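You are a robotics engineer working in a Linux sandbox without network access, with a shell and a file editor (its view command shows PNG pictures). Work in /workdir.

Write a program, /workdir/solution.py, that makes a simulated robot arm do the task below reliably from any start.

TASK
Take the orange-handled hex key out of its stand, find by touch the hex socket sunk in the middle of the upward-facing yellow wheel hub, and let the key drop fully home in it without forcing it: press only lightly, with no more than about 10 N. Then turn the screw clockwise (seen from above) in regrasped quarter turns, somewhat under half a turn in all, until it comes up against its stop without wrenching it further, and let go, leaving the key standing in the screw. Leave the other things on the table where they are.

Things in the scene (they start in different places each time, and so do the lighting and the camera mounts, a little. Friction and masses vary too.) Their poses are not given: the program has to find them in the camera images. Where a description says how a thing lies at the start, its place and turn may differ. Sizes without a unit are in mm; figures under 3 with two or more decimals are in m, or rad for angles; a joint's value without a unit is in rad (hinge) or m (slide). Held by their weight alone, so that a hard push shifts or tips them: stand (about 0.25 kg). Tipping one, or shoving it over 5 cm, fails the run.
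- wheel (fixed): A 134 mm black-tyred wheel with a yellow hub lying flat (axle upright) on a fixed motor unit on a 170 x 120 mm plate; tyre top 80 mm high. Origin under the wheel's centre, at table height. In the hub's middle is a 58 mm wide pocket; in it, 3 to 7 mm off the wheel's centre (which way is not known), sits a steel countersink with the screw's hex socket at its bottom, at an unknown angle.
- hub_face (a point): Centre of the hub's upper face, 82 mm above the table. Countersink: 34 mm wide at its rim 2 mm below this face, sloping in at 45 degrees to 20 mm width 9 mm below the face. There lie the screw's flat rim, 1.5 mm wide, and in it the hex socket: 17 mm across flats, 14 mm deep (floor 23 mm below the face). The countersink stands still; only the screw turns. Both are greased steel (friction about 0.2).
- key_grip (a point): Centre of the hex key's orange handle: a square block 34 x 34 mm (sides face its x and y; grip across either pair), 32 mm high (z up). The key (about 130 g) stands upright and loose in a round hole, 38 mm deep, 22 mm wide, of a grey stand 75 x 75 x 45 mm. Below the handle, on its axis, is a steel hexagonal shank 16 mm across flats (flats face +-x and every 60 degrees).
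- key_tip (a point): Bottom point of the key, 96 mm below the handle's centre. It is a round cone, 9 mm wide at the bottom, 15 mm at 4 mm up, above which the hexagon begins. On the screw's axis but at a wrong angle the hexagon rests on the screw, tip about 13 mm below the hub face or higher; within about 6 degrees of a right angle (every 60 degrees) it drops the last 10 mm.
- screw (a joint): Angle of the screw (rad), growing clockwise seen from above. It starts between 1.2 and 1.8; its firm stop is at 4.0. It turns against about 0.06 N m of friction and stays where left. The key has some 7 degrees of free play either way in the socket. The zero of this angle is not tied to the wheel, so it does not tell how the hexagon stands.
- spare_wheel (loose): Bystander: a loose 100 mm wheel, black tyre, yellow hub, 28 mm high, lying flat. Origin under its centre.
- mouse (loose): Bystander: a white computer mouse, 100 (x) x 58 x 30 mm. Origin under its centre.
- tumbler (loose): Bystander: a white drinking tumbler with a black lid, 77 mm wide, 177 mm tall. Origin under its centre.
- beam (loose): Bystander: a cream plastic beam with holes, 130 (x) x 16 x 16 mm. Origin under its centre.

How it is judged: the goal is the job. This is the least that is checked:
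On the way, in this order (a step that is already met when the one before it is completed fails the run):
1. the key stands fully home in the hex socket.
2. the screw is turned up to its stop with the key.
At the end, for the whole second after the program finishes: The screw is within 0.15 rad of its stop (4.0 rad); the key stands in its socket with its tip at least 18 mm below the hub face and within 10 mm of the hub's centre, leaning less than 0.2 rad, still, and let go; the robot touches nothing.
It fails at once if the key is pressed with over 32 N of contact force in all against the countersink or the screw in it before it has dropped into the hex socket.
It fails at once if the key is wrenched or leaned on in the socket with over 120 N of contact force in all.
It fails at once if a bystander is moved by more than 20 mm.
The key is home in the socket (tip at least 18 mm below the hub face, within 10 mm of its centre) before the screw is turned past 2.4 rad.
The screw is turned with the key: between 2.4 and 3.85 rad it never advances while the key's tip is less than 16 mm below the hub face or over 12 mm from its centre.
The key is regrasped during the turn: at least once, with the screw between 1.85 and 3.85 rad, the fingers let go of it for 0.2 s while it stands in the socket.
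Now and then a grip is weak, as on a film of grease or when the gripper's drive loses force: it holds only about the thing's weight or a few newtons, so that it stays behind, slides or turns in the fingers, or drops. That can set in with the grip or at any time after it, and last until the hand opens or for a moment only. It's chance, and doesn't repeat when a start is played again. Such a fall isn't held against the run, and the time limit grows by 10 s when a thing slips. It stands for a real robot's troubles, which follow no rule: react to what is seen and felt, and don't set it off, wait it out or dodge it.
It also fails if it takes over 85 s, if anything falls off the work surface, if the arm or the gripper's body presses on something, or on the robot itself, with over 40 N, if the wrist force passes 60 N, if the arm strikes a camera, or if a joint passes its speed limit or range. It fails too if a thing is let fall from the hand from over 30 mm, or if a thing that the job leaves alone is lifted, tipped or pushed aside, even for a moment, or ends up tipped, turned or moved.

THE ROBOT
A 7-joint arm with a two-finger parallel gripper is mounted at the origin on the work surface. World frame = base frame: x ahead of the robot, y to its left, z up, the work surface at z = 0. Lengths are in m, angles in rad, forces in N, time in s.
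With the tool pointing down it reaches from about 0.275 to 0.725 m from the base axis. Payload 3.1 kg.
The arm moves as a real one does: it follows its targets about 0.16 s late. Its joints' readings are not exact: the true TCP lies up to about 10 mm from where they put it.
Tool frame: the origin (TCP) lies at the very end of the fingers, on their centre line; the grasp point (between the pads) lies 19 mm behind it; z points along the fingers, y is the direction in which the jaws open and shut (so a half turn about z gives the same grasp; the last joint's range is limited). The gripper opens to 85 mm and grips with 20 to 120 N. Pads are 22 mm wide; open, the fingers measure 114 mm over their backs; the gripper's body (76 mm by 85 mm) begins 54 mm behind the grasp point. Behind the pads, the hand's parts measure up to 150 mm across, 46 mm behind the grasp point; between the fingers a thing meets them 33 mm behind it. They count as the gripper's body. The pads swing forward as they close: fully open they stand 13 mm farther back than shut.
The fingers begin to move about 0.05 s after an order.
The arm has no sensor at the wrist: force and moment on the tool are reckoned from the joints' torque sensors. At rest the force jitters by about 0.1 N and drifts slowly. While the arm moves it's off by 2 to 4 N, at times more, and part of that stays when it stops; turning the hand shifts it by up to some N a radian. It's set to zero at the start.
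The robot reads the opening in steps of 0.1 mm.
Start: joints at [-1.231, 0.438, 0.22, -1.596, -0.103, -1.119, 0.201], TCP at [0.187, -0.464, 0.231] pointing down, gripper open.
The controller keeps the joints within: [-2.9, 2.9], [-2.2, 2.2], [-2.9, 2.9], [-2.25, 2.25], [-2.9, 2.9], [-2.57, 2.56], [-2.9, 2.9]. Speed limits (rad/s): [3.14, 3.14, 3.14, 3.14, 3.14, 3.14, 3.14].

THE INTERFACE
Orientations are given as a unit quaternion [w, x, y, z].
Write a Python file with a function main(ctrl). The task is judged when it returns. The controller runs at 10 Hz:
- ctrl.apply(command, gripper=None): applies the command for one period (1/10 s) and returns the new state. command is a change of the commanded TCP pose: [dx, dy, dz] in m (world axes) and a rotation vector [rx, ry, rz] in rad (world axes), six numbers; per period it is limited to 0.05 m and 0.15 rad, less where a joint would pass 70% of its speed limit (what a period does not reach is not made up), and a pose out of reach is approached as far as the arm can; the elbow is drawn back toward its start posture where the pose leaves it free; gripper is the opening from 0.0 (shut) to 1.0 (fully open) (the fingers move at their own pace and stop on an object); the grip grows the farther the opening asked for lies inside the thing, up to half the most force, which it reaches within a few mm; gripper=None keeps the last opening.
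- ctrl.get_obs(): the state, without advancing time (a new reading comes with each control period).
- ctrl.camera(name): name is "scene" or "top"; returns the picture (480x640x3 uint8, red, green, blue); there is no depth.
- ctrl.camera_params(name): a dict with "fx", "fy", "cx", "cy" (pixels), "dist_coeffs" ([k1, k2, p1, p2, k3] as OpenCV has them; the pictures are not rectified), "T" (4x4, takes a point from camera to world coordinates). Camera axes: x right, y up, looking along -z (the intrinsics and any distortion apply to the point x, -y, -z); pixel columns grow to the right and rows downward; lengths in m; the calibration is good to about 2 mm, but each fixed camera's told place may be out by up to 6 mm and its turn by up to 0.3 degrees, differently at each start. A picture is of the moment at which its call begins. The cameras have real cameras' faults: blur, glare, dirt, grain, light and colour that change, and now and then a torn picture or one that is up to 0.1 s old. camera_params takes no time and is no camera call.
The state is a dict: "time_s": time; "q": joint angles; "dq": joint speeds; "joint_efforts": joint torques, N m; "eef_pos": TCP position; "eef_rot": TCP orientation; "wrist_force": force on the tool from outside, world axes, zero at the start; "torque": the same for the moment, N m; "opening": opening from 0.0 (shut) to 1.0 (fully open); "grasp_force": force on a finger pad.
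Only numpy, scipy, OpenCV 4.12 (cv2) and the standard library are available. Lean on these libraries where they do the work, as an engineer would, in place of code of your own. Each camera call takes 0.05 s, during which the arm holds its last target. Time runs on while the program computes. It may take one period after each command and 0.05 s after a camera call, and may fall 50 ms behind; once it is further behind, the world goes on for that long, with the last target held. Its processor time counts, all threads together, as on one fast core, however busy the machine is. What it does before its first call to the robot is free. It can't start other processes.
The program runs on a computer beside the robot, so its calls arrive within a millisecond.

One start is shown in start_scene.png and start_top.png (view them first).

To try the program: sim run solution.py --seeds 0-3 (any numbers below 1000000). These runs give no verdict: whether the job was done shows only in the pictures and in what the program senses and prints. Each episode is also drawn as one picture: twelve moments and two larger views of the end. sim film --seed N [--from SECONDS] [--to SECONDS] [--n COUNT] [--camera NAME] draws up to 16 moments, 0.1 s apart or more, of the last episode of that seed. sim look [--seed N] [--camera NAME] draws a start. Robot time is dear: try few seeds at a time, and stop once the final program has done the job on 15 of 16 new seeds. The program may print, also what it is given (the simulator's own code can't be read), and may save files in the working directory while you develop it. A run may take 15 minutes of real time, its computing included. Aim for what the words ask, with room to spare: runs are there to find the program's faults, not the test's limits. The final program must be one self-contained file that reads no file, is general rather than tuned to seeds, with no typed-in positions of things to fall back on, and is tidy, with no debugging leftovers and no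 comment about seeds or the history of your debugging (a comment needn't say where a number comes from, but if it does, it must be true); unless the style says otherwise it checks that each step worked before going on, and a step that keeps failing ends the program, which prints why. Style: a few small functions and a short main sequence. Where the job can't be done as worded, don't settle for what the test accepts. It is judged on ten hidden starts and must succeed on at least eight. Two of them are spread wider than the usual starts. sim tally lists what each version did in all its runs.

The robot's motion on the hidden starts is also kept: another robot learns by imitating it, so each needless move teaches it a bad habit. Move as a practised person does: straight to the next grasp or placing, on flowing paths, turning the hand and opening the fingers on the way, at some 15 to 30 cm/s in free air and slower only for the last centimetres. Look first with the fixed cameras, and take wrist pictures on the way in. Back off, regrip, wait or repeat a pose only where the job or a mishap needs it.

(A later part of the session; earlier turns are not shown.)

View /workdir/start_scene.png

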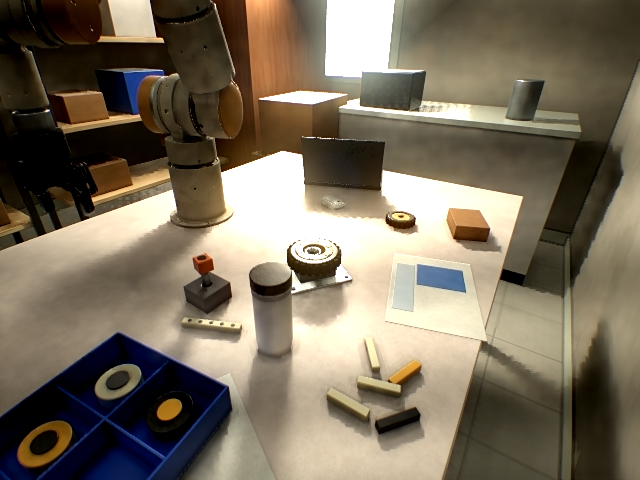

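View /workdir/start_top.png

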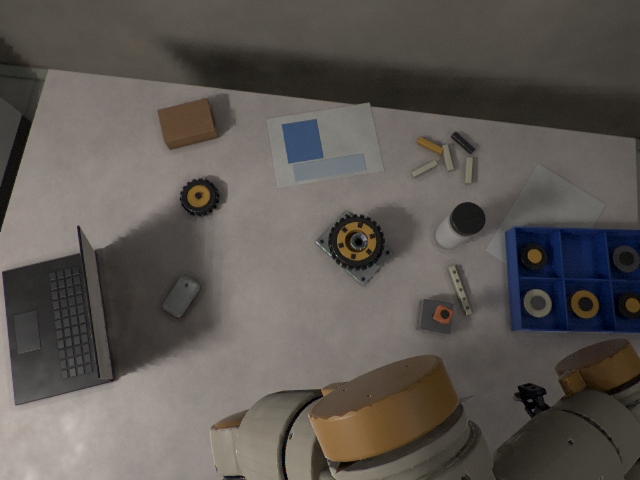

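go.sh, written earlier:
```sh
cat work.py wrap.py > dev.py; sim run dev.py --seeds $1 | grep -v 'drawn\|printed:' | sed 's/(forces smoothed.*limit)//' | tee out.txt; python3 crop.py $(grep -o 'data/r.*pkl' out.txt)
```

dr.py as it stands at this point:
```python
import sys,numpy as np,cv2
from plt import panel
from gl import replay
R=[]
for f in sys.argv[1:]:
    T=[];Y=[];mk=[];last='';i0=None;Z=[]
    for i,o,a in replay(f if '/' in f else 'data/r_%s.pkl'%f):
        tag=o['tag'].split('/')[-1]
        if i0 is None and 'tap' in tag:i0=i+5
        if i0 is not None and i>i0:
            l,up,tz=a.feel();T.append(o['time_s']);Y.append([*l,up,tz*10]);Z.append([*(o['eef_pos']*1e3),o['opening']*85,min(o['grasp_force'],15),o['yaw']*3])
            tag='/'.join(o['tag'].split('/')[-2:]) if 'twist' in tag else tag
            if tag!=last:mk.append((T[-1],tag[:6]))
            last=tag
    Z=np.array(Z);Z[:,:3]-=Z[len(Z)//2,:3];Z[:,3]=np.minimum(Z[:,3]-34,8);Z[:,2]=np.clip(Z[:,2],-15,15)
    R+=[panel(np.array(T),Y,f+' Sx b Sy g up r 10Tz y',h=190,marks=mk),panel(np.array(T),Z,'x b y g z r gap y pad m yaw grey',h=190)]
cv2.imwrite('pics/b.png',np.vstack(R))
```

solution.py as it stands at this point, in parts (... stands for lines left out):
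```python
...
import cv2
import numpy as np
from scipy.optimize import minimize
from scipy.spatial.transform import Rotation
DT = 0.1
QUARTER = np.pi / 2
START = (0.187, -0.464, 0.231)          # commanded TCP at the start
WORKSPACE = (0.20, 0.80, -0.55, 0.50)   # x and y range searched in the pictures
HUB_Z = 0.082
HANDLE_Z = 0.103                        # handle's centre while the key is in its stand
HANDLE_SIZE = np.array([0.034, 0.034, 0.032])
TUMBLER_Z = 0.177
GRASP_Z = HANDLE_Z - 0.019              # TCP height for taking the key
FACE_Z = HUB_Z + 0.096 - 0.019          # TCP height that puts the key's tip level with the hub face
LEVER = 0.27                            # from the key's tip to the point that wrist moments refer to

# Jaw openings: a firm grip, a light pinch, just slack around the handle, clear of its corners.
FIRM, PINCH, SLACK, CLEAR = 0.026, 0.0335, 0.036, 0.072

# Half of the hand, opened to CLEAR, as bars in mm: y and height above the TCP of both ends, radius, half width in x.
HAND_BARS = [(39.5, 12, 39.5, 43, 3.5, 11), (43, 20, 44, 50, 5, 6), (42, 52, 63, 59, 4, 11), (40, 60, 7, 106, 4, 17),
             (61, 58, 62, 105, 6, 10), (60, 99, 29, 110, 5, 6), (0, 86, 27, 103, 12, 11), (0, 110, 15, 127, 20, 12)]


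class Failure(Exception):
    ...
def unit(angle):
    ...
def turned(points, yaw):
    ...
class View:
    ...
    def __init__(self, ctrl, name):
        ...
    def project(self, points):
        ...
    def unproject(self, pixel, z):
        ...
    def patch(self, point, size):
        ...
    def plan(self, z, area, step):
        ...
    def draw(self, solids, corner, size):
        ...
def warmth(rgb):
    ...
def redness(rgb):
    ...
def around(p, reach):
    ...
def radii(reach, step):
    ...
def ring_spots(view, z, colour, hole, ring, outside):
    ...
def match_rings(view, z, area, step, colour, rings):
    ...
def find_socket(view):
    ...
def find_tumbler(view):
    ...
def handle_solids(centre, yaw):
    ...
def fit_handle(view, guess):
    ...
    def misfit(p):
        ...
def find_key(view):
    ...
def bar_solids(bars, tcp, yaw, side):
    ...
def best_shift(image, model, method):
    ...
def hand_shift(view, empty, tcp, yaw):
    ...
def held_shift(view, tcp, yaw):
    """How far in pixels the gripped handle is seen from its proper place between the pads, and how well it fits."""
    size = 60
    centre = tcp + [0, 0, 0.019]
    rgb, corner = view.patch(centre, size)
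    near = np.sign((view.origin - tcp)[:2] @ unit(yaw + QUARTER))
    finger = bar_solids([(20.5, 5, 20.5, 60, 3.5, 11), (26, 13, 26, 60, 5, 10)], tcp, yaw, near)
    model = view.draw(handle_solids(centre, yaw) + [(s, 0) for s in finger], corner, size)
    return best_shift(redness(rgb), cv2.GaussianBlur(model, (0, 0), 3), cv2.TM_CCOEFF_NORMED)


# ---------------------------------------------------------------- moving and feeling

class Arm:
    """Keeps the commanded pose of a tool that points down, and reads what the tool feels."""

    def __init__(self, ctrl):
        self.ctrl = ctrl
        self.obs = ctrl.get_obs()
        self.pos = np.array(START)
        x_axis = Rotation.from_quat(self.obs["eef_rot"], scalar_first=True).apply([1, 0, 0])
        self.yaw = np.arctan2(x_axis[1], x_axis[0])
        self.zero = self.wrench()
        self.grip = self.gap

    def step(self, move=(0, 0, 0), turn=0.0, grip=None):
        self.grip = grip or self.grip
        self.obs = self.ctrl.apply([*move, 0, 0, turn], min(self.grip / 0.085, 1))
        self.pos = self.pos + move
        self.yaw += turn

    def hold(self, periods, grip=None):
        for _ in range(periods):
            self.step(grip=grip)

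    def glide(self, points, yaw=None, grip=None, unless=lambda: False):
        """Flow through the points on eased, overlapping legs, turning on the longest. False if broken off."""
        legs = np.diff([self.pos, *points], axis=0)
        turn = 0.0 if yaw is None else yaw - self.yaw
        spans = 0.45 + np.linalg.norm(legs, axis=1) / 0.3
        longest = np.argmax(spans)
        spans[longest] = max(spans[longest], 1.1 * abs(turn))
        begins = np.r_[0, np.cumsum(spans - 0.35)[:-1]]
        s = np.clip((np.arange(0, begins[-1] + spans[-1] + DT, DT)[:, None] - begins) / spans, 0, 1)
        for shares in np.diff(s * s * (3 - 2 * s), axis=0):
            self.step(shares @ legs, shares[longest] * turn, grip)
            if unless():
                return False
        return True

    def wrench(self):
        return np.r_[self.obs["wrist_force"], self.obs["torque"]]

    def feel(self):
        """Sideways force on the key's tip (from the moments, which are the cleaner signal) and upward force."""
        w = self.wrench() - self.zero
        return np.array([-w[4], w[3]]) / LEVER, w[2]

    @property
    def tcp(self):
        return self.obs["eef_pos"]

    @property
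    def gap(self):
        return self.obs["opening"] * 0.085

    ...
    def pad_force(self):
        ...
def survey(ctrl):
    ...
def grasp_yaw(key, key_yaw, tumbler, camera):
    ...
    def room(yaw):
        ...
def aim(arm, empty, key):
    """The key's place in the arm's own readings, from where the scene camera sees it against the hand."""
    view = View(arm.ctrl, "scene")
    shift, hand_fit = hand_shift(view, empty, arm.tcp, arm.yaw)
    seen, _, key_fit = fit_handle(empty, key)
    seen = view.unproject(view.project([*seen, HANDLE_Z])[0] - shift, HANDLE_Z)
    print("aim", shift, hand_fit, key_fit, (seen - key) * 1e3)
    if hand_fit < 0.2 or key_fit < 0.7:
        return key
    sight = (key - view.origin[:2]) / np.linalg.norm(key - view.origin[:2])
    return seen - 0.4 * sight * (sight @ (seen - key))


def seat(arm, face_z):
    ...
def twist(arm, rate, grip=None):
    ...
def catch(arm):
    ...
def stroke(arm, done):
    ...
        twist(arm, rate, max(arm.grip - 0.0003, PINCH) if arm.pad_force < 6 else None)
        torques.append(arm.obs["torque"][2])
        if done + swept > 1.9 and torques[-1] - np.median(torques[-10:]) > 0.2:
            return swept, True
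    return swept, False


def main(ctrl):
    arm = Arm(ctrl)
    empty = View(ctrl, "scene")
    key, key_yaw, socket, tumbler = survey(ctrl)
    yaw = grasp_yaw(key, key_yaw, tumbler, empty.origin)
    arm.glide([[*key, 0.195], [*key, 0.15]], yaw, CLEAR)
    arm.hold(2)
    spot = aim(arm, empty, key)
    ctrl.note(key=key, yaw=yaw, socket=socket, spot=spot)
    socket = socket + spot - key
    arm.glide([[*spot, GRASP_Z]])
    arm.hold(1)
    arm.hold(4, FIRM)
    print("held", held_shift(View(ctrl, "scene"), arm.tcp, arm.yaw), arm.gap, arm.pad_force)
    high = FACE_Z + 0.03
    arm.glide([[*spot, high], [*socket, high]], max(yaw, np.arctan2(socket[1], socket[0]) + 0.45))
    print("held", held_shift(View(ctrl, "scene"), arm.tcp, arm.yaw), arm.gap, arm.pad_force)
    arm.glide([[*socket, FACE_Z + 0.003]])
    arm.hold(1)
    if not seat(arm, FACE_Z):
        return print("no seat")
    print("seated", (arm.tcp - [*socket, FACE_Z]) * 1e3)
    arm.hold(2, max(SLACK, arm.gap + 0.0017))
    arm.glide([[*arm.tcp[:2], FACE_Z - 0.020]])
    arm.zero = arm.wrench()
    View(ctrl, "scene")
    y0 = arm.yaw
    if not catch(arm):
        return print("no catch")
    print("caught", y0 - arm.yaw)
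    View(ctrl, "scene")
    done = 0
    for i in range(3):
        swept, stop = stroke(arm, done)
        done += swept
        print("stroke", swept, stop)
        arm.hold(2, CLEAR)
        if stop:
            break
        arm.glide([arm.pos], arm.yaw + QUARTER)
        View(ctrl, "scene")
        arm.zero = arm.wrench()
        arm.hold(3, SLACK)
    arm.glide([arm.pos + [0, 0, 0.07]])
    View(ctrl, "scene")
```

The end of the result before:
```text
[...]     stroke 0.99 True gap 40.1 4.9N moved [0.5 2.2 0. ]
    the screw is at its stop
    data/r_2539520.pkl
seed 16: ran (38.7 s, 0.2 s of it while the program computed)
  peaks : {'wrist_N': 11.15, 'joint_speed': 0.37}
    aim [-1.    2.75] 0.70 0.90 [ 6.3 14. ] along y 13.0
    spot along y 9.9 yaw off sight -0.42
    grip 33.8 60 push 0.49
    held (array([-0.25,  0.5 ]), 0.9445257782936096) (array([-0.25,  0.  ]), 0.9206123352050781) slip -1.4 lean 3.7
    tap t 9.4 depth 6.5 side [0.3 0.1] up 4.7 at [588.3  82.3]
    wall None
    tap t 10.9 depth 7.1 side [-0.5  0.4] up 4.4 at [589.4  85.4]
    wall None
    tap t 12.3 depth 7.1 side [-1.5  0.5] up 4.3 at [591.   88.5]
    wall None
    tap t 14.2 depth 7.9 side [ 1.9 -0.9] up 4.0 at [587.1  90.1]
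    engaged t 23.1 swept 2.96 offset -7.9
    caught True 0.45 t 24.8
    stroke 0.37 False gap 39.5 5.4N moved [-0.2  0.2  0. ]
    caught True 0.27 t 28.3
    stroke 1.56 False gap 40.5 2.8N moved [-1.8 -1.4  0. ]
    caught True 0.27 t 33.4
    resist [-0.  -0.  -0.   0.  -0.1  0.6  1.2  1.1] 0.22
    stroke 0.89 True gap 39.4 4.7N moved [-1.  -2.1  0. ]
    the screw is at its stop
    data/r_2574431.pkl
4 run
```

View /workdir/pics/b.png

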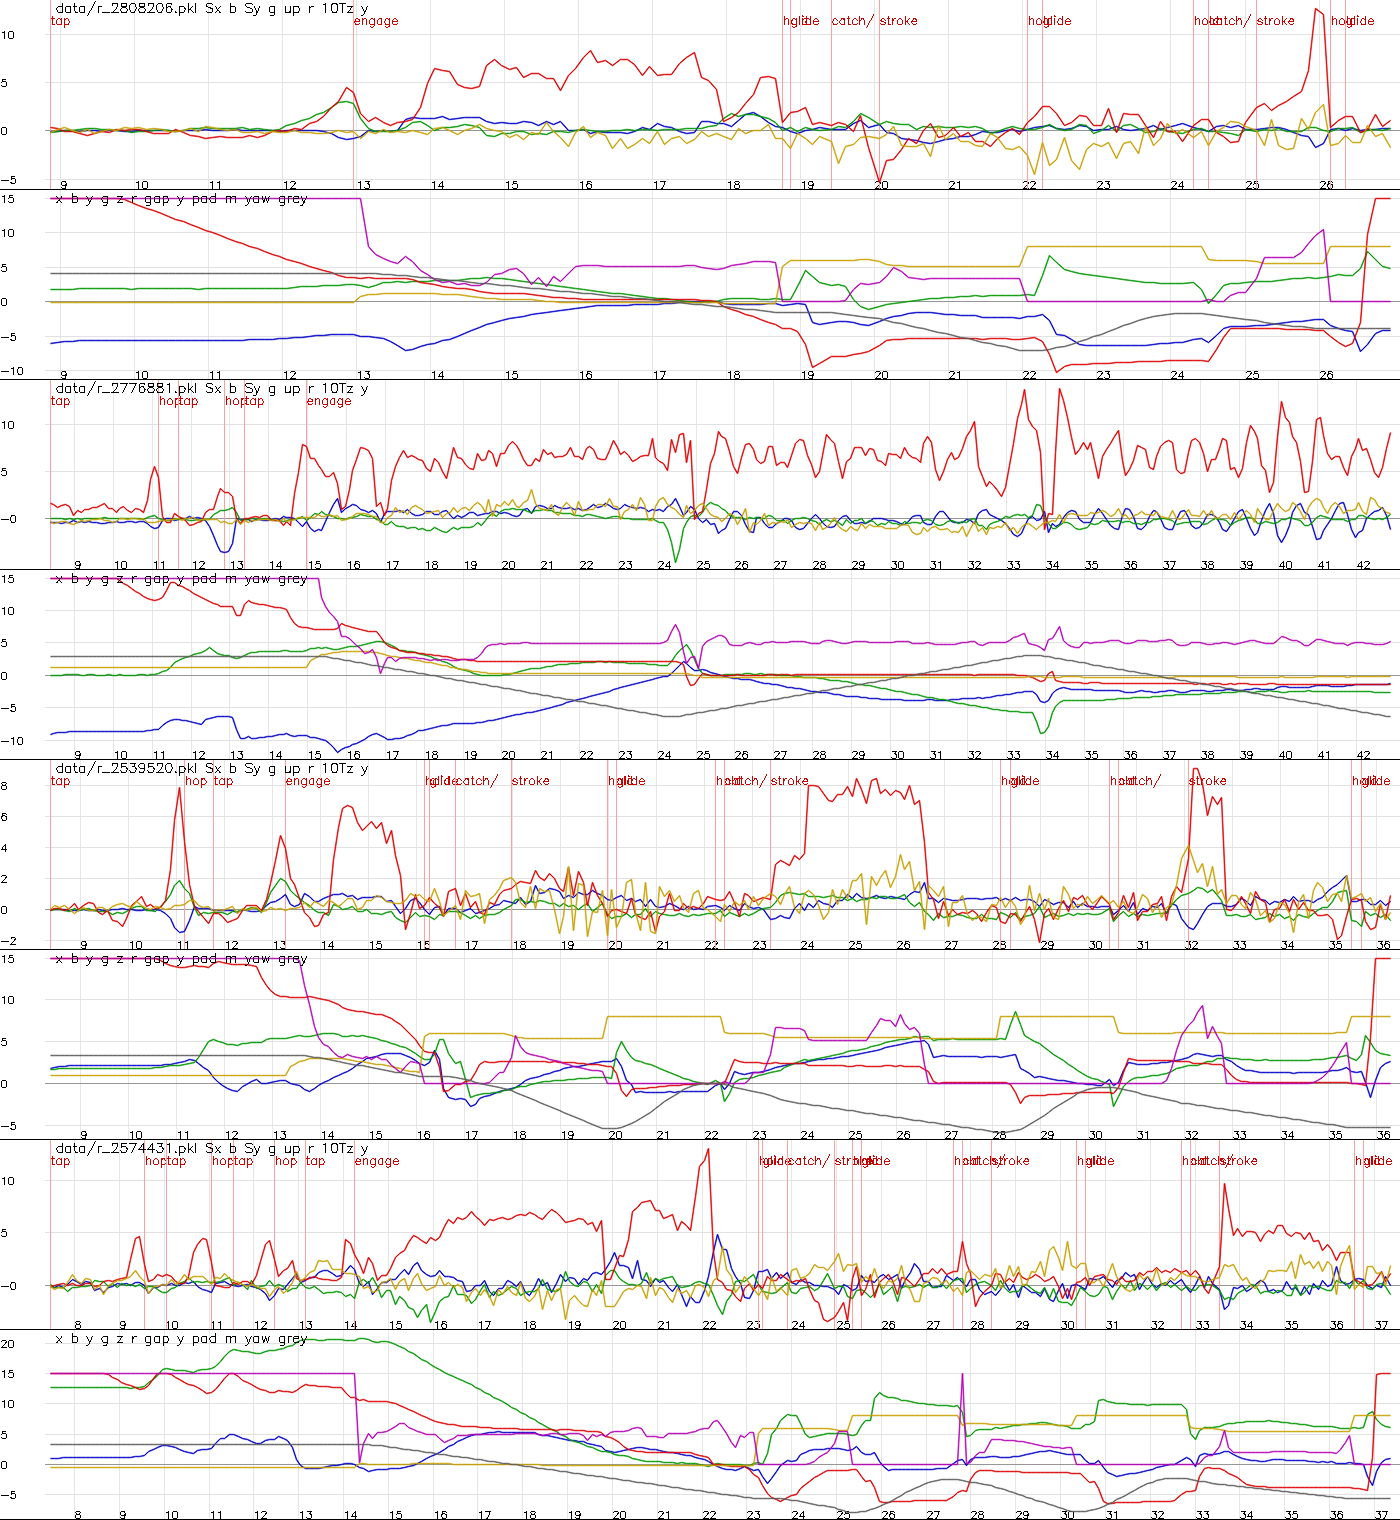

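```bash
cd /workdir && cp work.py work_v14.py && python3 - <<'E'
s=open('work.py').read()
def rep(a,b):
    global s
    assert a in s,a
    s=s.replace(a,b)
def block(a,b,new):
    global s
    i=s.index(a);j=s.index(b,i);s=s[:i]+new+s[j:]
rep('''a firm grip, a light pinch, just slack around the handle, clear of its corners.
FIRM, PINCH, SLACK, CLEAR = 0.026, 0.0335, 0.040, 0.072''','''a firm grip, a loose fit that turns the handle like a spanner, clear of its corners.
FIRM, LOOSE, CLEAR = 0.026, 0.038, 0.072
DRAG = 0.6                              # pad force above which loose jaws are dragging the screw along''')
rep("        self.grip = self.gap\n","        self.grip, self.rate = self.gap, 0.0\n")
rep("        self.yaw += turn\n","        self.yaw, self.rate = self.yaw + turn, -turn / DT\n")
rep('''    def glide(self''','''    def twist(self, rate, slide=(0, 0), sink=0.0, grip=None):
        """One period of turning clockwise, easing into the rate, while sliding and sinking at the given speeds."""
        self.step(np.r_[slide, -sink] * DT, -np.clip(rate, self.rate - 0.12, self.rate + 0.12) * DT, grip)

    def glide(self''')
rep('''    @property
    def gap(self):''','''    @property
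    def wound(self):
        return self.obs["q"][6]

    @property
    def gap(self):''')
block("def engage(","def main(",'''def off_axis(arcs):
    """How far along the pads the key sits from the hand's axis, from the arc on which it has led the hand."""
    length, angle = np.sum(arcs, axis=0)
    return length / angle


def sweep(arm, rate, rest, arcs):
    """Turn the lightly pressed key through a sixth of a turn, giving way sideways. True as soon as it sinks."""
    start, ups = arm.yaw, []
    while abs(arm.yaw - start) < 1.1:
        side, up, _ = arm.feel()
        ups.append(up)
        if len(ups) > 4 and min(ups[-5:]) > 4.5:
            rest = arm.tcp[2]
        if arm.tcp[2] < rest - 0.003:
            return True
        if arm.gap < 0.030:
            raise Failure("the key fell from the fingers")
        sink = np.interp(up, [2, 4, 5.5, 7, 10], [0.007, 0.003, 0.0008, 0, -0.003])
        sink = min(sink, 0.0005 * len(ups) * (arm.pad_force < 12))
        slide = GIVE * np.clip(side, -4, 4) + arm.rate * off_axis(arcs) * arm.jaws
        before = arm.tcp
        arm.twist(rate, slide, sink, ease(arm))
        if len(ups) > 3 and arm.gap < 0.0346:
            arcs.append([np.sign(arm.rate) * (arm.tcp - before)[:2] @ arm.jaws, abs(arm.rate) * DT])
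    return False


def drags(arm, rate, arcs, periods):
    """Loosen the pinch, so that a key that has entered drops home, and feel whether it takes the screw along."""
    pinch, slack = arm.grip, arm.gap + 0.0018
    for n in range(periods):
        arm.twist(rate, arm.rate * off_axis(arcs) * arm.jaws, grip=slack)
        if n > 2 and min(arm.pad_forces[-2:]) > DRAG:
            return True
    arm.twist(rate, grip=pinch + 0.0008)
    return False


def engage(arm, face_z):
    """Turn the key in the socket's mouth until it is home. Returns the screw's axis and the most it has turned."""
    start, rate, arcs = arm.yaw, 0.35, [[0, 0.3]]
    for _ in range(4):
        arm.twist(0, GIVE * np.clip(arm.feel()[0], -4, 4), grip=ease(arm))
    for _ in range(8):
        rate = -0.35 if arm.wound > 1.3 else 0.35 if arm.yaw > start - 0.5 else rate
        sank = sweep(arm, rate, min(arm.tcp[2], face_z - 0.0105) - 0.002, arcs)
        home = drags(arm, rate, arcs, 9 if sank else 5)
        print("sweep t %.1f sank %s home %s swept %.2f offset %.1f" % (arm.obs["time_s"], sank, home, start - arm.yaw, off_axis(arcs) * 1e3), np.round(arm.pad_forces[-9:], 1)) #D
        if home:
            return arm.tcp[:2] + off_axis(arcs) * arm.heading, 0.2 if sank else 1.0
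    raise Failure("the key does not enter the socket")


def resists(arm):
    """Whether the handle pries ever harder at the pads, as it does once the screw stands still."""
    rises = np.diff(arm.pad_forces[-4:])
    climbing = rises.min() > 0.3 and rises.sum() > 1.8 and arm.pad_force > 3.5 and arm.feel(6)[2] > 0.05
    return climbing or (arm.pad_force > 6.5 and rises.min() > 0.1)


def stroke(arm, axis, done, goal):
    """Turn the screw on from done to goal, slowly where the stop may be near, giving way if the key binds.

    Returns the axis as corrected by that, the angle done, and whether the screw resisted.
    """
    idle = 0.0
    while done < goal and idle < 1.2 and arm.wound < 2.7:
        side, dragging = arm.feel()[0], arm.pad_force > DRAG
        give = GIVE * (side - np.clip(side, -0.5, 0.5)) * dragging
        axis = axis + give * DT
        rate = np.clip(2.5 * (2.1 - done), 0.28, 0.8 if dragging else 0.5)
        wedged = arm.pad_force > 6.5
        arm.twist(rate, give + 0.7 * (axis - arm.tcp[:2]), grip=arm.gap + 0.0002 if wedged else max(arm.grip, LOOSE))
        done, idle = done + arm.rate * DT * dragging, idle + arm.rate * DT * (not dragging)
        if resists(arm):
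            return axis, done, True
    return axis, done, False


def drive(arm, axis, height, done):
    """Turn the screw up to its stop in quarter turns, letting go and swinging back between them."""
    resisted, goal = False, min(done + QUARTER, 1.85)
    for _ in range(5):
        again, begun = resisted, done
        a0, n0 = axis, len(arm.pad_forces) #D
        axis, done, resisted = stroke(arm, axis, done, goal)
        print("stroke t %.1f done %.2f %s gap %.1f moved %s" % (arm.obs["time_s"], done, resisted, arm.gap * 1e3, np.round((axis - a0) * 1e3, 1)), " ".join("%.1f" % x for x in arm.pad_forces[n0:])) #D
        skew = np.clip((arm.gap - 0.032) / 0.026, 0, 0.4)
        arm.hold(2, CLEAR)
        if resisted and (done > 2.1 or (again and done < begun + 0.4)):
            return
        arm.glide([[*axis, height]], arm.yaw + QUARTER + skew)
        View(arm.ctrl, "scene") #D
        arm.hold(3, LOOSE)
        goal = done + QUARTER
    raise Failure("the screw did not come up against its stop")


''')
block("        axis = engage(","        print(\"the screw is at",'''        axis, done = engage(arm, face_z + slip)
        drive(arm, axis, face_z - 0.023, done)
''')
open('work.py','w').write(s)
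E
sed -i "s/tag='\/'.join(o\['tag'\].split('\/')\[-2:\])/tag='\/'.join(o['tag'].split('\/')[-2:])/" dr.py
sh go.sh 14-16; python3 dr.py $(grep -o 'data/r.*pkl' out.txt)
```

View /workdir/pics/b.png

```text
seed 14: ran (31.12 s, 0.17 s of it while the program computed)
  peaks : {'wrist_N': 6.71, 'joint_speed': 0.39}
    aim [-1.75 -0.5 ] 0.69 0.89 [ 3.8 -2.1] along y -4.3
    spot along y -2.7 yaw off sight 0.11
    grip 35.4 60 push 0.42
    held (array([-2.25, -3.  ]), 0.8066365122795105) (array([-2.5, -1. ]), 0.9259293675422668) slip 5.6 lean 5.1
    tap t 11.5 depth 7.8 side [-1.1  0.3] up 5.7 at [653.2  85. ]
    wall None
    tap t 13.3 depth 8.8 side [-3.4  0.7] up 4.5 at [655.1  87.9]
    wall None
    tap t 15.4 depth 11.9 side [-1.2  0.4] up 6.9 at [652.2  88.5]
    sweep t 19.5 sank False home True swept 1.26 offset 0.0 [2.8 2.6 2.6 2.7 2.7 0.3 0.9 1.1 1.1]
    stroke t 20.8 done 1.89 False gap 38.0 moved [ 0.8 -0.2] 0.6 1.1 1.2 1.3 1.4 1.5 1.6 1.7 1.8 1.9 2.2 2.5 2.7
    stroke t 28.9 done 3.40 True gap 38.0 moved [ 0.9 -1.1] 0.5 1.4 1.8 2.1 2.6 2.5 2.4 2.1 2.0 1.8 1.7 1.6 1.4 1.4 1.3 1.2 1.1 1.2 1.3 1.4 1.4 1.4 1.4 1.4 1.5 1.5 1.5 1.5 1.5 1.5 1.5 1.5 1.5 1.5 1.5 1.4 1.4 1.5 1.5 1.5 1.6 1.6 1.6 1.6 1.7 1.7 1.8 1.8 1.9 2.0 2.1 2.2 3.5 4.7 5.9
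    the screw is at its stop
    data/r_2776881.pkl
seed 15: ran (33.12 s, 0.12 s of it while the program computed)
  peaks : {'wrist_N': 7.87, 'joint_speed': 0.38}
    aim [-1.5   1.75] 0.80 0.92 [2.1 0.4] along y -1.7
    spot along y -1.2 yaw off sight 0.28
    grip 35.0 60 push 0.43
    held (array([-2.75, -0.25]), 0.8697200417518616) (array([-3. ,  0.5]), 0.9256979823112488) slip 2.2 lean 5.2
    tap t 11.1 depth 9.0 side [-1.5  1.9] up 7.9 at [552.2  68. ]
    wall None
    tap t 13.2 depth 12.4 side [0.7 2. ] up 4.8 at [550.1  71.3]
    sweep t 17.3 sank False home True swept 1.26 offset 0.0 [1.6 2.1 2.9 3.1 3.1 0.4 0.9 1.2 1.2]
    stroke t 18.6 done 1.89 False gap 38.0 moved [ 1.1 -0.7] 0.5 1.1 1.2 1.3 1.3 1.4 1.5 1.7 1.8 2.0 2.1 2.2 2.3
    stroke t 27.1 done 3.47 False gap 38.0 moved [ 1.7 -1.2] 0.0 0.1 0.1 0.5 1.4 1.5 1.5 1.5 1.5 1.6 1.8 1.8 1.8 1.7 1.7 1.6 1.5 1.4 1.4 1.3 1.3 1.2 1.3 1.4 1.5 1.5 1.5 1.6 1.5 1.6 1.5 1.6 1.5 1.5 1.5 1.6 1.5 1.6 1.6 1.6 1.6 1.6 1.6 1.6 1.6 1.6 1.7 1.7 1.7 1.7 1.7 1.7 1.7 1.7 1.7 1.7 1.7 1.7 1.7 1.7
    stroke t 30.9 done 3.58 True gap 38.0 moved [ 0.4 -0.2] 0.0 0.0 0.0 0.0 0.1 0.2 0.6 1.3 1.5 2.4 3.4 4.7
    the screw is at its stop
    data/r_2539520.pkl
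seed 16: ran (27.17 s, 0.12 s of it while the program computed)
  peaks : {'wrist_N': 5.99, 'joint_speed': 0.37}
    aim [-0.75  2.75] 0.70 0.90 [ 5.8 13.7] along y 12.8
    spot along y 9.7 yaw off sight -0.42
    grip 33.7 60 push 0.33
    held (array([0. , 0.5]), 0.9436467289924622) (array([0., 0.]), 0.8949877023696899) slip -1.4 lean 3.2
    tap t 9.4 depth 6.6 side [-0.8 -2.3] up 4.3 at [587.1  81.3]
    wall None
    tap t 11.9 depth 11.7 side [-3.9 -0.7] up 3.7 at [584.5  76. ]
    sweep t 15.6 sank True home True swept 1.12 offset -1.2 [5.  5.  5.  5.1 5.2 0.1 1.  1.3 1.3]
    stroke t 17.9 done 1.82 False gap 38.0 moved [-0.2  0.6] 0.0 0.2 1.1 1.1 1.2 1.2 1.1 1.2 1.3 1.4 1.5 1.5 1.5 1.5 1.6 1.6 1.6 1.8 1.8 1.8 1.8 1.8 1.7
    stroke t 24.9 done 2.99 True gap 38.0 moved [2.1 1.7] 0.0 0.0 0.0 0.1 0.1 1.0 1.1 1.2 1.3 1.3 1.3 1.4 1.6 2.0 2.2 2.3 2.4 2.4 2.4 2.4 2.3 2.3 2.2 2.3 2.3 2.3 2.3 2.3 2.3 2.3 2.7 2.8 2.9 2.9 2.8 2.6 2.4 2.3 2.2 2.1 2.0 2.0 3.2 4.2 4.7
    the screw is at its stop
    data/r_2574431.pkl
3 run
```

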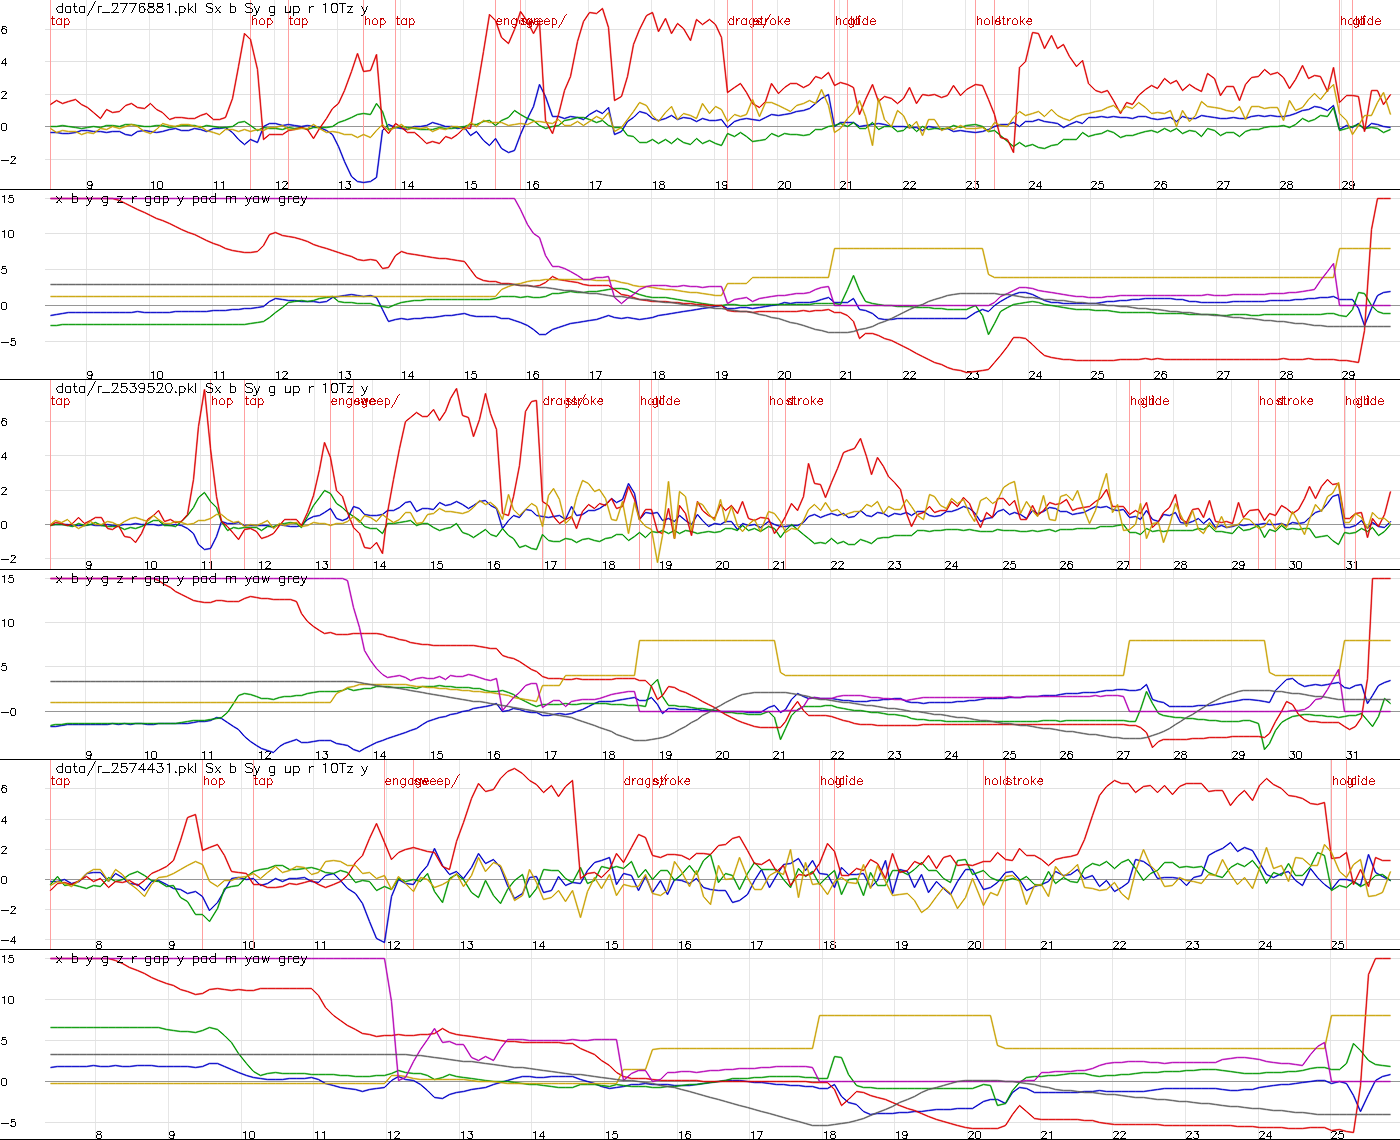

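```bash
cd /workdir && python3 - <<'E'
s=open('work.py').read()
def rep(a,b):
    global s
    assert a in s,a
    s=s.replace(a,b)
rep("    start, ups = arm.yaw, []\n","    start, ups, pressed = arm.yaw, [], False\n")
rep('''            rest = arm.tcp[2]
        if arm.tcp[2] < rest - 0.003:
            return True
        if arm.gap < 0.030:
            raise Failure("the key fell from the fingers")
''','''            rest, pressed = arm.tcp[2], True
        if arm.gap < 0.030:
            raise Failure("the key fell from the fingers")
        if arm.tcp[2] < rest - 0.003 or (pressed and arm.pad_force < DRAG):
            return True
''')
rep("9 if sank else 5","11 if sank else 5")
rep("2.5 * (2.1 - done)","2.5 * (2.2 - done)")
open('work.py','w').write(s)
t=s.replace('''        if key is None and attempt == 3:''','''        key = key if attempt > 1 else None
        if key is None and attempt == 3:''').replace("socket - key, yaw, tumbler","socket - key + [0.014, -0.014], yaw, tumbler")
open('force.py','w').write(t+open('wrap.py').read())
E
sim run force.py --seeds 17 | tee out.txt; python3 dr.py $(grep -o 'data/r.*pkl' out.txt)
```

View /workdir/pics/b.png

```text
seed 17: ran (33.41 s, 0.31 s of it while the program computed)
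  peaks (forces smoothed over 0.04 s; joint_speed as a share of its limit): {'wrist_N': 11.59, 'joint_speed': 0.39}
  printed:
    aim [-1.25  1.  ] 0.74 0.91 [12.1 -5.8] along y -13.4
    spot along y -8.6 yaw off sight 0.38
    grip 34.7 60 push 0.28
    held (array([-1.5 , -0.25]), 0.9188724160194397) (array([-3.75,  1.5 ]), 0.9245330095291138) slip 4.8 lean 3.4
    tap t 10.4 depth 0.1 side [-1.   0.3] up 5.5 at [635.8  13.1]
    tap t 14.5 depth 7.2 side [-3.3  1.5] up 8.4 at [635.5  25.2]
    wall None
    tap t 17.0 depth 11.0 side [-2.3  0.7] up 5.5 at [631.7  27. ]
    wall None
    tap t 19.4 depth 13.7 side [ 2.8 -0.2] up -0.8 at [629.8  27.9]
    sweep t 22.6 sank True home True swept 0.95 offset -2.1 [4.8 4.8 4.8 4.9 4.9 0.2 1.1 1.3 1.4]
    stroke t 24.9 done 1.82 False gap 38.0 moved [-0.5 -1.8] 0.0 0.1 1.2 1.2 1.3 1.3 1.4 1.5 1.6 1.7 1.8 1.8 1.9 2.0 2.0 1.9 1.8 1.7 1.6 1.6 1.6 1.5 1.5
    stroke t 28.1 done 1.96 True gap 38.0 moved [-0.  0.] 0.2 0.1 0.1 0.1 1.2 2.9 4.8
    stroke t 31.2 done 2.10 True gap 38.1 moved [-0.1  0. ] 5.0 5.0 5.2 5.7 6.9
    the screw is at its stop
    data/r_2845454.pkl
seed 17 drawn, picture: /workdir/pics/film_37_17.png
1 run
```

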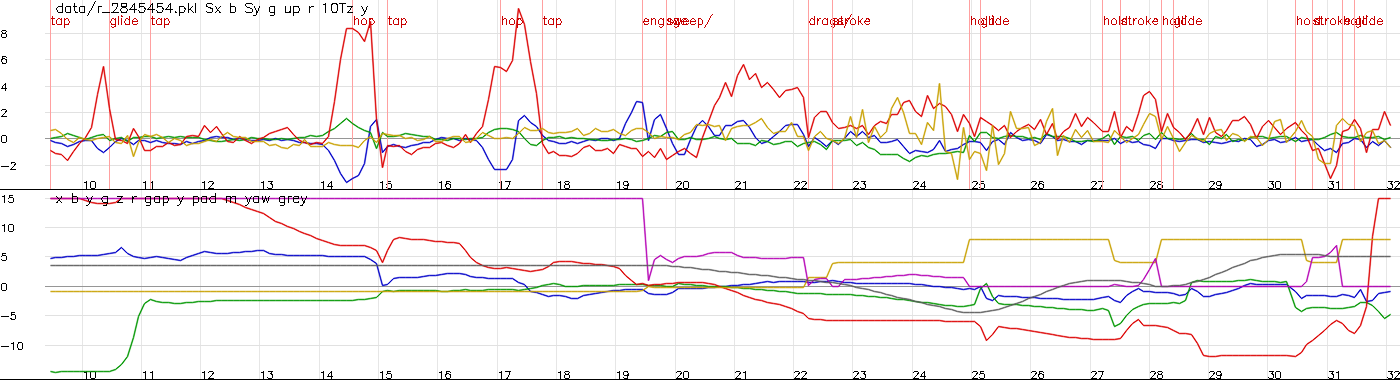

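```bash
cd /workdir && python3 - <<'E'
s=open('work.py').read()
def rep(a,b):
    global s
    assert a in s,a
    s=s.replace(a,b)
def block(a,b,new):
    global s
    i=s.index(a);j=s.index(b,i) if b else len(s);s=s[:i]+new+s[j:]
block("def sweep(","def drags(",'''def sweep(arm, rate, rest, arcs):
    """Press the key lightly and turn it by a sixth of a turn, giving way sideways, unless it sinks below rest.

    Returns whether it sank or fell, and the yaw at which it last bore on the screw.
    """
    start, borne, ups = arm.yaw, arm.yaw, []
    while abs(arm.yaw - start) < 1.1:
        check_held(arm)
        side, up, _ = arm.feel()
        ups.append(up)
        if len(ups) > 4 and min(ups[-5:]) > 5.3:
            rest, borne = arm.tcp[2], arm.yaw
        if arm.tcp[2] < rest - 0.003 or (len(ups) > 10 and arm.pad_force < DRAG):
            return True, borne
        eased = len(ups) > 3 and arm.pad_force < 12
        turning = arm.rate != 0 or (eased and up > 3) or len(ups) > 18
        sink = min(np.interp(up, [2, 4, 5.5, 7, 10], [0.007, 0.003, 0.0008, 0, -0.003]), 0.0005 * len(ups) * eased)
        slide = GIVE * np.clip(side, -4, 4) + arm.rate * off_axis(arcs) * arm.jaws
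        before = arm.tcp
        arm.twist(rate * turning, slide, sink, ease(arm))
        if abs(arm.rate) > 0.3 and arm.gap < 0.0346:
            arcs.append([np.sign(rate) * (arm.tcp - before)[:2] @ arm.jaws, abs(rate) * DT])
    return False, borne


''')
block("def engage(","def resists(",'''def engage(arm, face_z):
    """Turn the key in the socket's mouth until it is home. Returns the screw's axis and the angle it has turned."""
    start, rate, arcs = arm.yaw, 0.35, [[0, 0.3]]
    for _ in range(8):
        rate = -0.35 if arm.wound > 1.3 else 0.35 if arm.yaw > start - 0.5 else rate
        sank, borne = sweep(arm, rate, min(arm.tcp[2], face_z - 0.0125) - 0.0005, arcs)
        if drags(arm, rate, arcs, 13 if sank else 5):
            print("sweep t %.1f sank %s swept %.2f since %.2f offset %.1f" % (arm.obs["time_s"], sank, start - arm.yaw, borne - arm.yaw, off_axis(arcs) * 1e3), np.round(arm.pad_forces[-9:], 1)) #D
            return arm.tcp[:2] + off_axis(arcs) * arm.heading, max(borne - arm.yaw - 0.2, 0)
        print("no drag t %.1f sank %s swept %.2f" % (arm.obs["time_s"], sank, start - arm.yaw)) #D
    raise Failure("the key does not enter the socket")


''')
rep('''        if arm.gap < 0.030:
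            raise Failure("the key fell from the fingers")
        on_slope''','''        check_held(arm)
        on_slope''')
rep("def tap(",'''def check_held(arm):
    if arm.gap < EMPTY:
        raise Failure("the key fell from the fingers")


def tap(''')
s=s.replace("arm.gap < 0.030","arm.gap < EMPTY")
rep('''# Jaw openings: a firm grip, a loose fit that turns the handle like a spanner, clear of its corners.
FIRM, LOOSE, CLEAR = 0.026, 0.038, 0.072''','''# Jaw openings: asked for a firm grip, too small to hold the handle, a spanner's loose fit, clear of its corners.
FIRM, EMPTY, LOOSE, CLEAR = 0.026, 0.030, 0.038, 0.072''')
rep("arm.yaw + QUARTER + skew)","arm.yaw + skew + QUARTER * (arm.wound > -0.8 and not resisted))")
rep("            return\n        arm.glide([[*axis","            return done\n        arm.glide([[*axis")
rep("swinging back between them.\"\"\"","swinging back between them.\n\n    Resistance counts as the stop once the screw has turned far enough, or when a second try meets it again.\n    \"\"\"")
rep("Returns the TCP height of hub-face level, and the lean.","Returns the TCP height of the hub's face and the slip.")
rep('''    @property
    def wound(self):
''','''    @property
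    def wound(self):
        """The last joint's angle, which grows as the hand turns clockwise."""
''')
block("def main(",None,'''def main(ctrl):
    arm = Arm(ctrl)
    try:
        empty = View(ctrl, "scene")
        key, key_yaw, socket, tumbler = survey(arm)
        arm.glide([[*key, 0.195], [*key, 0.15]], grasp_yaw(key, key_yaw, tumbler, empty.origin), CLEAR)
        spot = aim(arm, empty, key)
        face_z, slip = fetch(arm, spot, socket - key, max(arm.yaw, facing(socket, empty.origin) + 0.65), tumbler)
        seat(arm, face_z, slip)
        axis, done = engage(arm, face_z + slip)
        print("the key is home")
        done = drive(arm, axis, face_z - 0.023, done)
        print(f"the screw is at its stop after about {done:.1f} rad")
        arm.glide([arm.pos + [0, 0, 0.06]])
        View(ctrl, "scene") #D
    except Failure as failure:
        print("giving up:", failure)
''')
rep("def fetch(arm, spot, shift, yaw, tumbler, camera):","def fetch(arm, spot, shift, yaw, tumbler):")
rep('''against the hand."""
''','''against the hand."""
    arm.hold(2)
''')
open('work.py','w').write(s)
E
grep -v '#D$' work.py > solution.py; sh go.sh 17-20; python3 dr.py $(grep -o 'data/r.*pkl' out.txt)
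```

View /workdir/pics/b.png

```text
seed 17: ran (26.32 s, 0.17 s of it while the program computed)
  peaks : {'wrist_N': 7.57, 'joint_speed': 0.38}
    aim [-1.25  0.75] 0.74 0.91 [12.9 -7.2] along y -14.6
    grip 34.5 60 push -0.26
    held (array([-1.5, -0.5]), 0.9211164712905884) (array([-2.25,  1.25]), 0.9473361372947693) slip 4.8 lean -3.1
    tap t 11.9 depth 10.9 side [-1.8  3.9] up 6.3 at [622.5  26.7]
    wall None
    tap t 14.0 depth 13.9 side [1.4 1.4] up -0.1 at [621.   29.2]
    sweep t 16.1 sank True swept 0.11 since 0.11 offset 0.0 [1.7 1.6 2.9 4.7 5.4 0.2 0.5 1.3 2.5]
    the key is home
    stroke t 18.2 done 1.62 False gap 38.0 moved [ 2.1 -0. ] 1.8 1.7 1.6 1.6 1.5 1.5 1.5 1.4 1.4 1.5 1.6 1.7 1.7 1.7 1.8 1.7 1.7 1.8 1.7 1.7 1.7
    stroke t 24.1 done 2.75 True gap 38.0 moved [ 1.6 -0.6] 1.5 1.7 1.6 1.6 2.4 3.0 2.9 2.8 2.6 2.5 2.3 2.2 2.0 1.8 1.8 1.9 1.9 1.9 1.9 1.8 1.6 1.5 1.4 1.3 1.2 1.3 1.4 1.4 1.5 1.6 2.6 3.4 4.3
    the screw is at its stop after about 2.8 rad
    data/r_2845454.pkl
seed 18: ran (29.9 s, 0.15 s of it while the program computed)
  peaks : {'wrist_N': 10.45, 'joint_speed': 0.37}
    aim [1.5 2. ] 0.51 0.81 [ 1.7 -1.5] along y -1.9
    grip 35.0 60 push -0.34
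    held (array([2.25, 0.25]), 0.941643238067627) (array([0.25, 0.75]), 0.868045449256897) slip 1.4 lean -4.0
    tap t 10.2 depth 8.0 side [-1.3 -0. ] up 5.7 at [571.9 117.1]
    wall None
    tap t 11.7 depth 8.5 side [-3.   0.1] up 8.0 at [573.  119.8]
    wall None
    tap t 14.2 depth 12.3 side [-0.7 -0.2] up 5.0 at [569.2 120. ]
    sweep t 18.8 sank True swept 1.12 since 0.52 offset 0.0 [2.  0.  0.  0.  0.  0.1 0.3 0.6 1.2]
    the key is home
    stroke t 20.9 done 1.87 False gap 38.0 moved [4.1 2. ] 0.4 1.2 1.4 1.7 1.9 2.1 2.2 2.2 2.2 2.4 2.9 3.2 3.5 3.5 3.4 3.3 3.2 2.9 2.7 2.5 2.2
    stroke t 27.6 done 2.97 True gap 38.0 moved [3.8 3.3] 0.0 0.0 0.1 0.1 0.2 0.5 1.2 1.3 1.4 1.5 1.6 1.5 1.5 1.5 1.6 2.1 2.3 2.4 2.5 2.5 2.7 2.9 2.9 3.0 3.2 3.7 4.0 4.2 4.1 3.9 3.7 3.6 3.5 3.4 3.4 3.3 3.3 3.3 3.4 4.6 5.4 6.1
    the screw is at its stop after about 3.0 rad
    data/r_2671879.pkl
seed 19: ran (28.05 s, 0.2 s of it while the program computed)
  peaks : {'wrist_N': 8.0, 'joint_speed': 0.19}
    aim [-3.5   0.25] 0.32 0.94 [-0.4 -0.8] along y -0.8
    grip 33.6 60 push -0.48
    held (array([-3., -1.]), 0.9244080185890198) (array([-1.75, -1.5 ]), 0.9019432663917542) slip -1.6 lean -2.8
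    tap t 11.1 depth 10.7 side [-1.5 -0.1] up 8.7 at [438.8 173.5]
    wall None
    tap t 11.9 depth 9.0 side [ 0.3 -3.3] up 5.1 at [439.9 176.2]
    wall None
    tap t 13.9 depth 10.8 side [-1.4 -0.3] up 9.1 at [440.5 172.8]
    wall None
    tap t 16.1 depth 13.2 side [-0.7 -0.3] up 0.0 at [440.6 169.1]
    no drag t 18.6 sank True swept 0.46
    no drag t 21.1 sank True swept 1.30
    no drag t 23.4 sank True swept 2.14
    no drag t 25.9 sank True swept 1.47
    giving up: the key fell from the fingers
    data/r_2801061.pkl
seed 20: ran (23.47 s, 0.12 s of it while the program computed)
  peaks : {'wrist_N': 5.64, 'joint_speed': 0.37}
    aim [-2.5  2. ] 0.87 0.72 [3.7 8.7] along y 7.2
    grip 33.8 60 push -0.28
    held (array([-2.75, -0.5 ]), 0.9146073460578918) (array([-2.,  0.]), 0.9188907146453857) slip 1.5 lean -3.4
    tap t 10.7 depth 12.9 side [0.1 0.1] up -0.1 at [425.7  29.5]
    sweep t 13.3 sank True swept 0.42 since 0.42 offset 0.0 [0.  0.  0.  0.  0.  0.1 0.3 0.8 1.2]
    the key is home
    stroke t 15.5 done 1.84 False gap 38.0 moved [0.9 1. ] 0.4 1.1 1.2 1.3 1.4 1.5 1.6 1.6 1.7 1.7 1.8 1.8 1.8 1.9 1.9 2.0 2.1 2.1 2.2 2.2 2.2 2.3
    stroke t 21.2 done 2.74 True gap 38.0 moved [1.2 0.2] 0.0 0.0 0.1 0.4 1.3 1.4 1.4 1.4 1.4 1.4 1.3 1.3 1.2 1.1 1.2 1.2 1.3 1.3 1.4 1.3 1.4 1.4 1.4 1.4 1.4 1.5 1.5 1.5 1.5 3.0 4.1 5.4
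    the screw is at its stop after about 2.7 rad
    data/r_2789073.pkl
4 run
```

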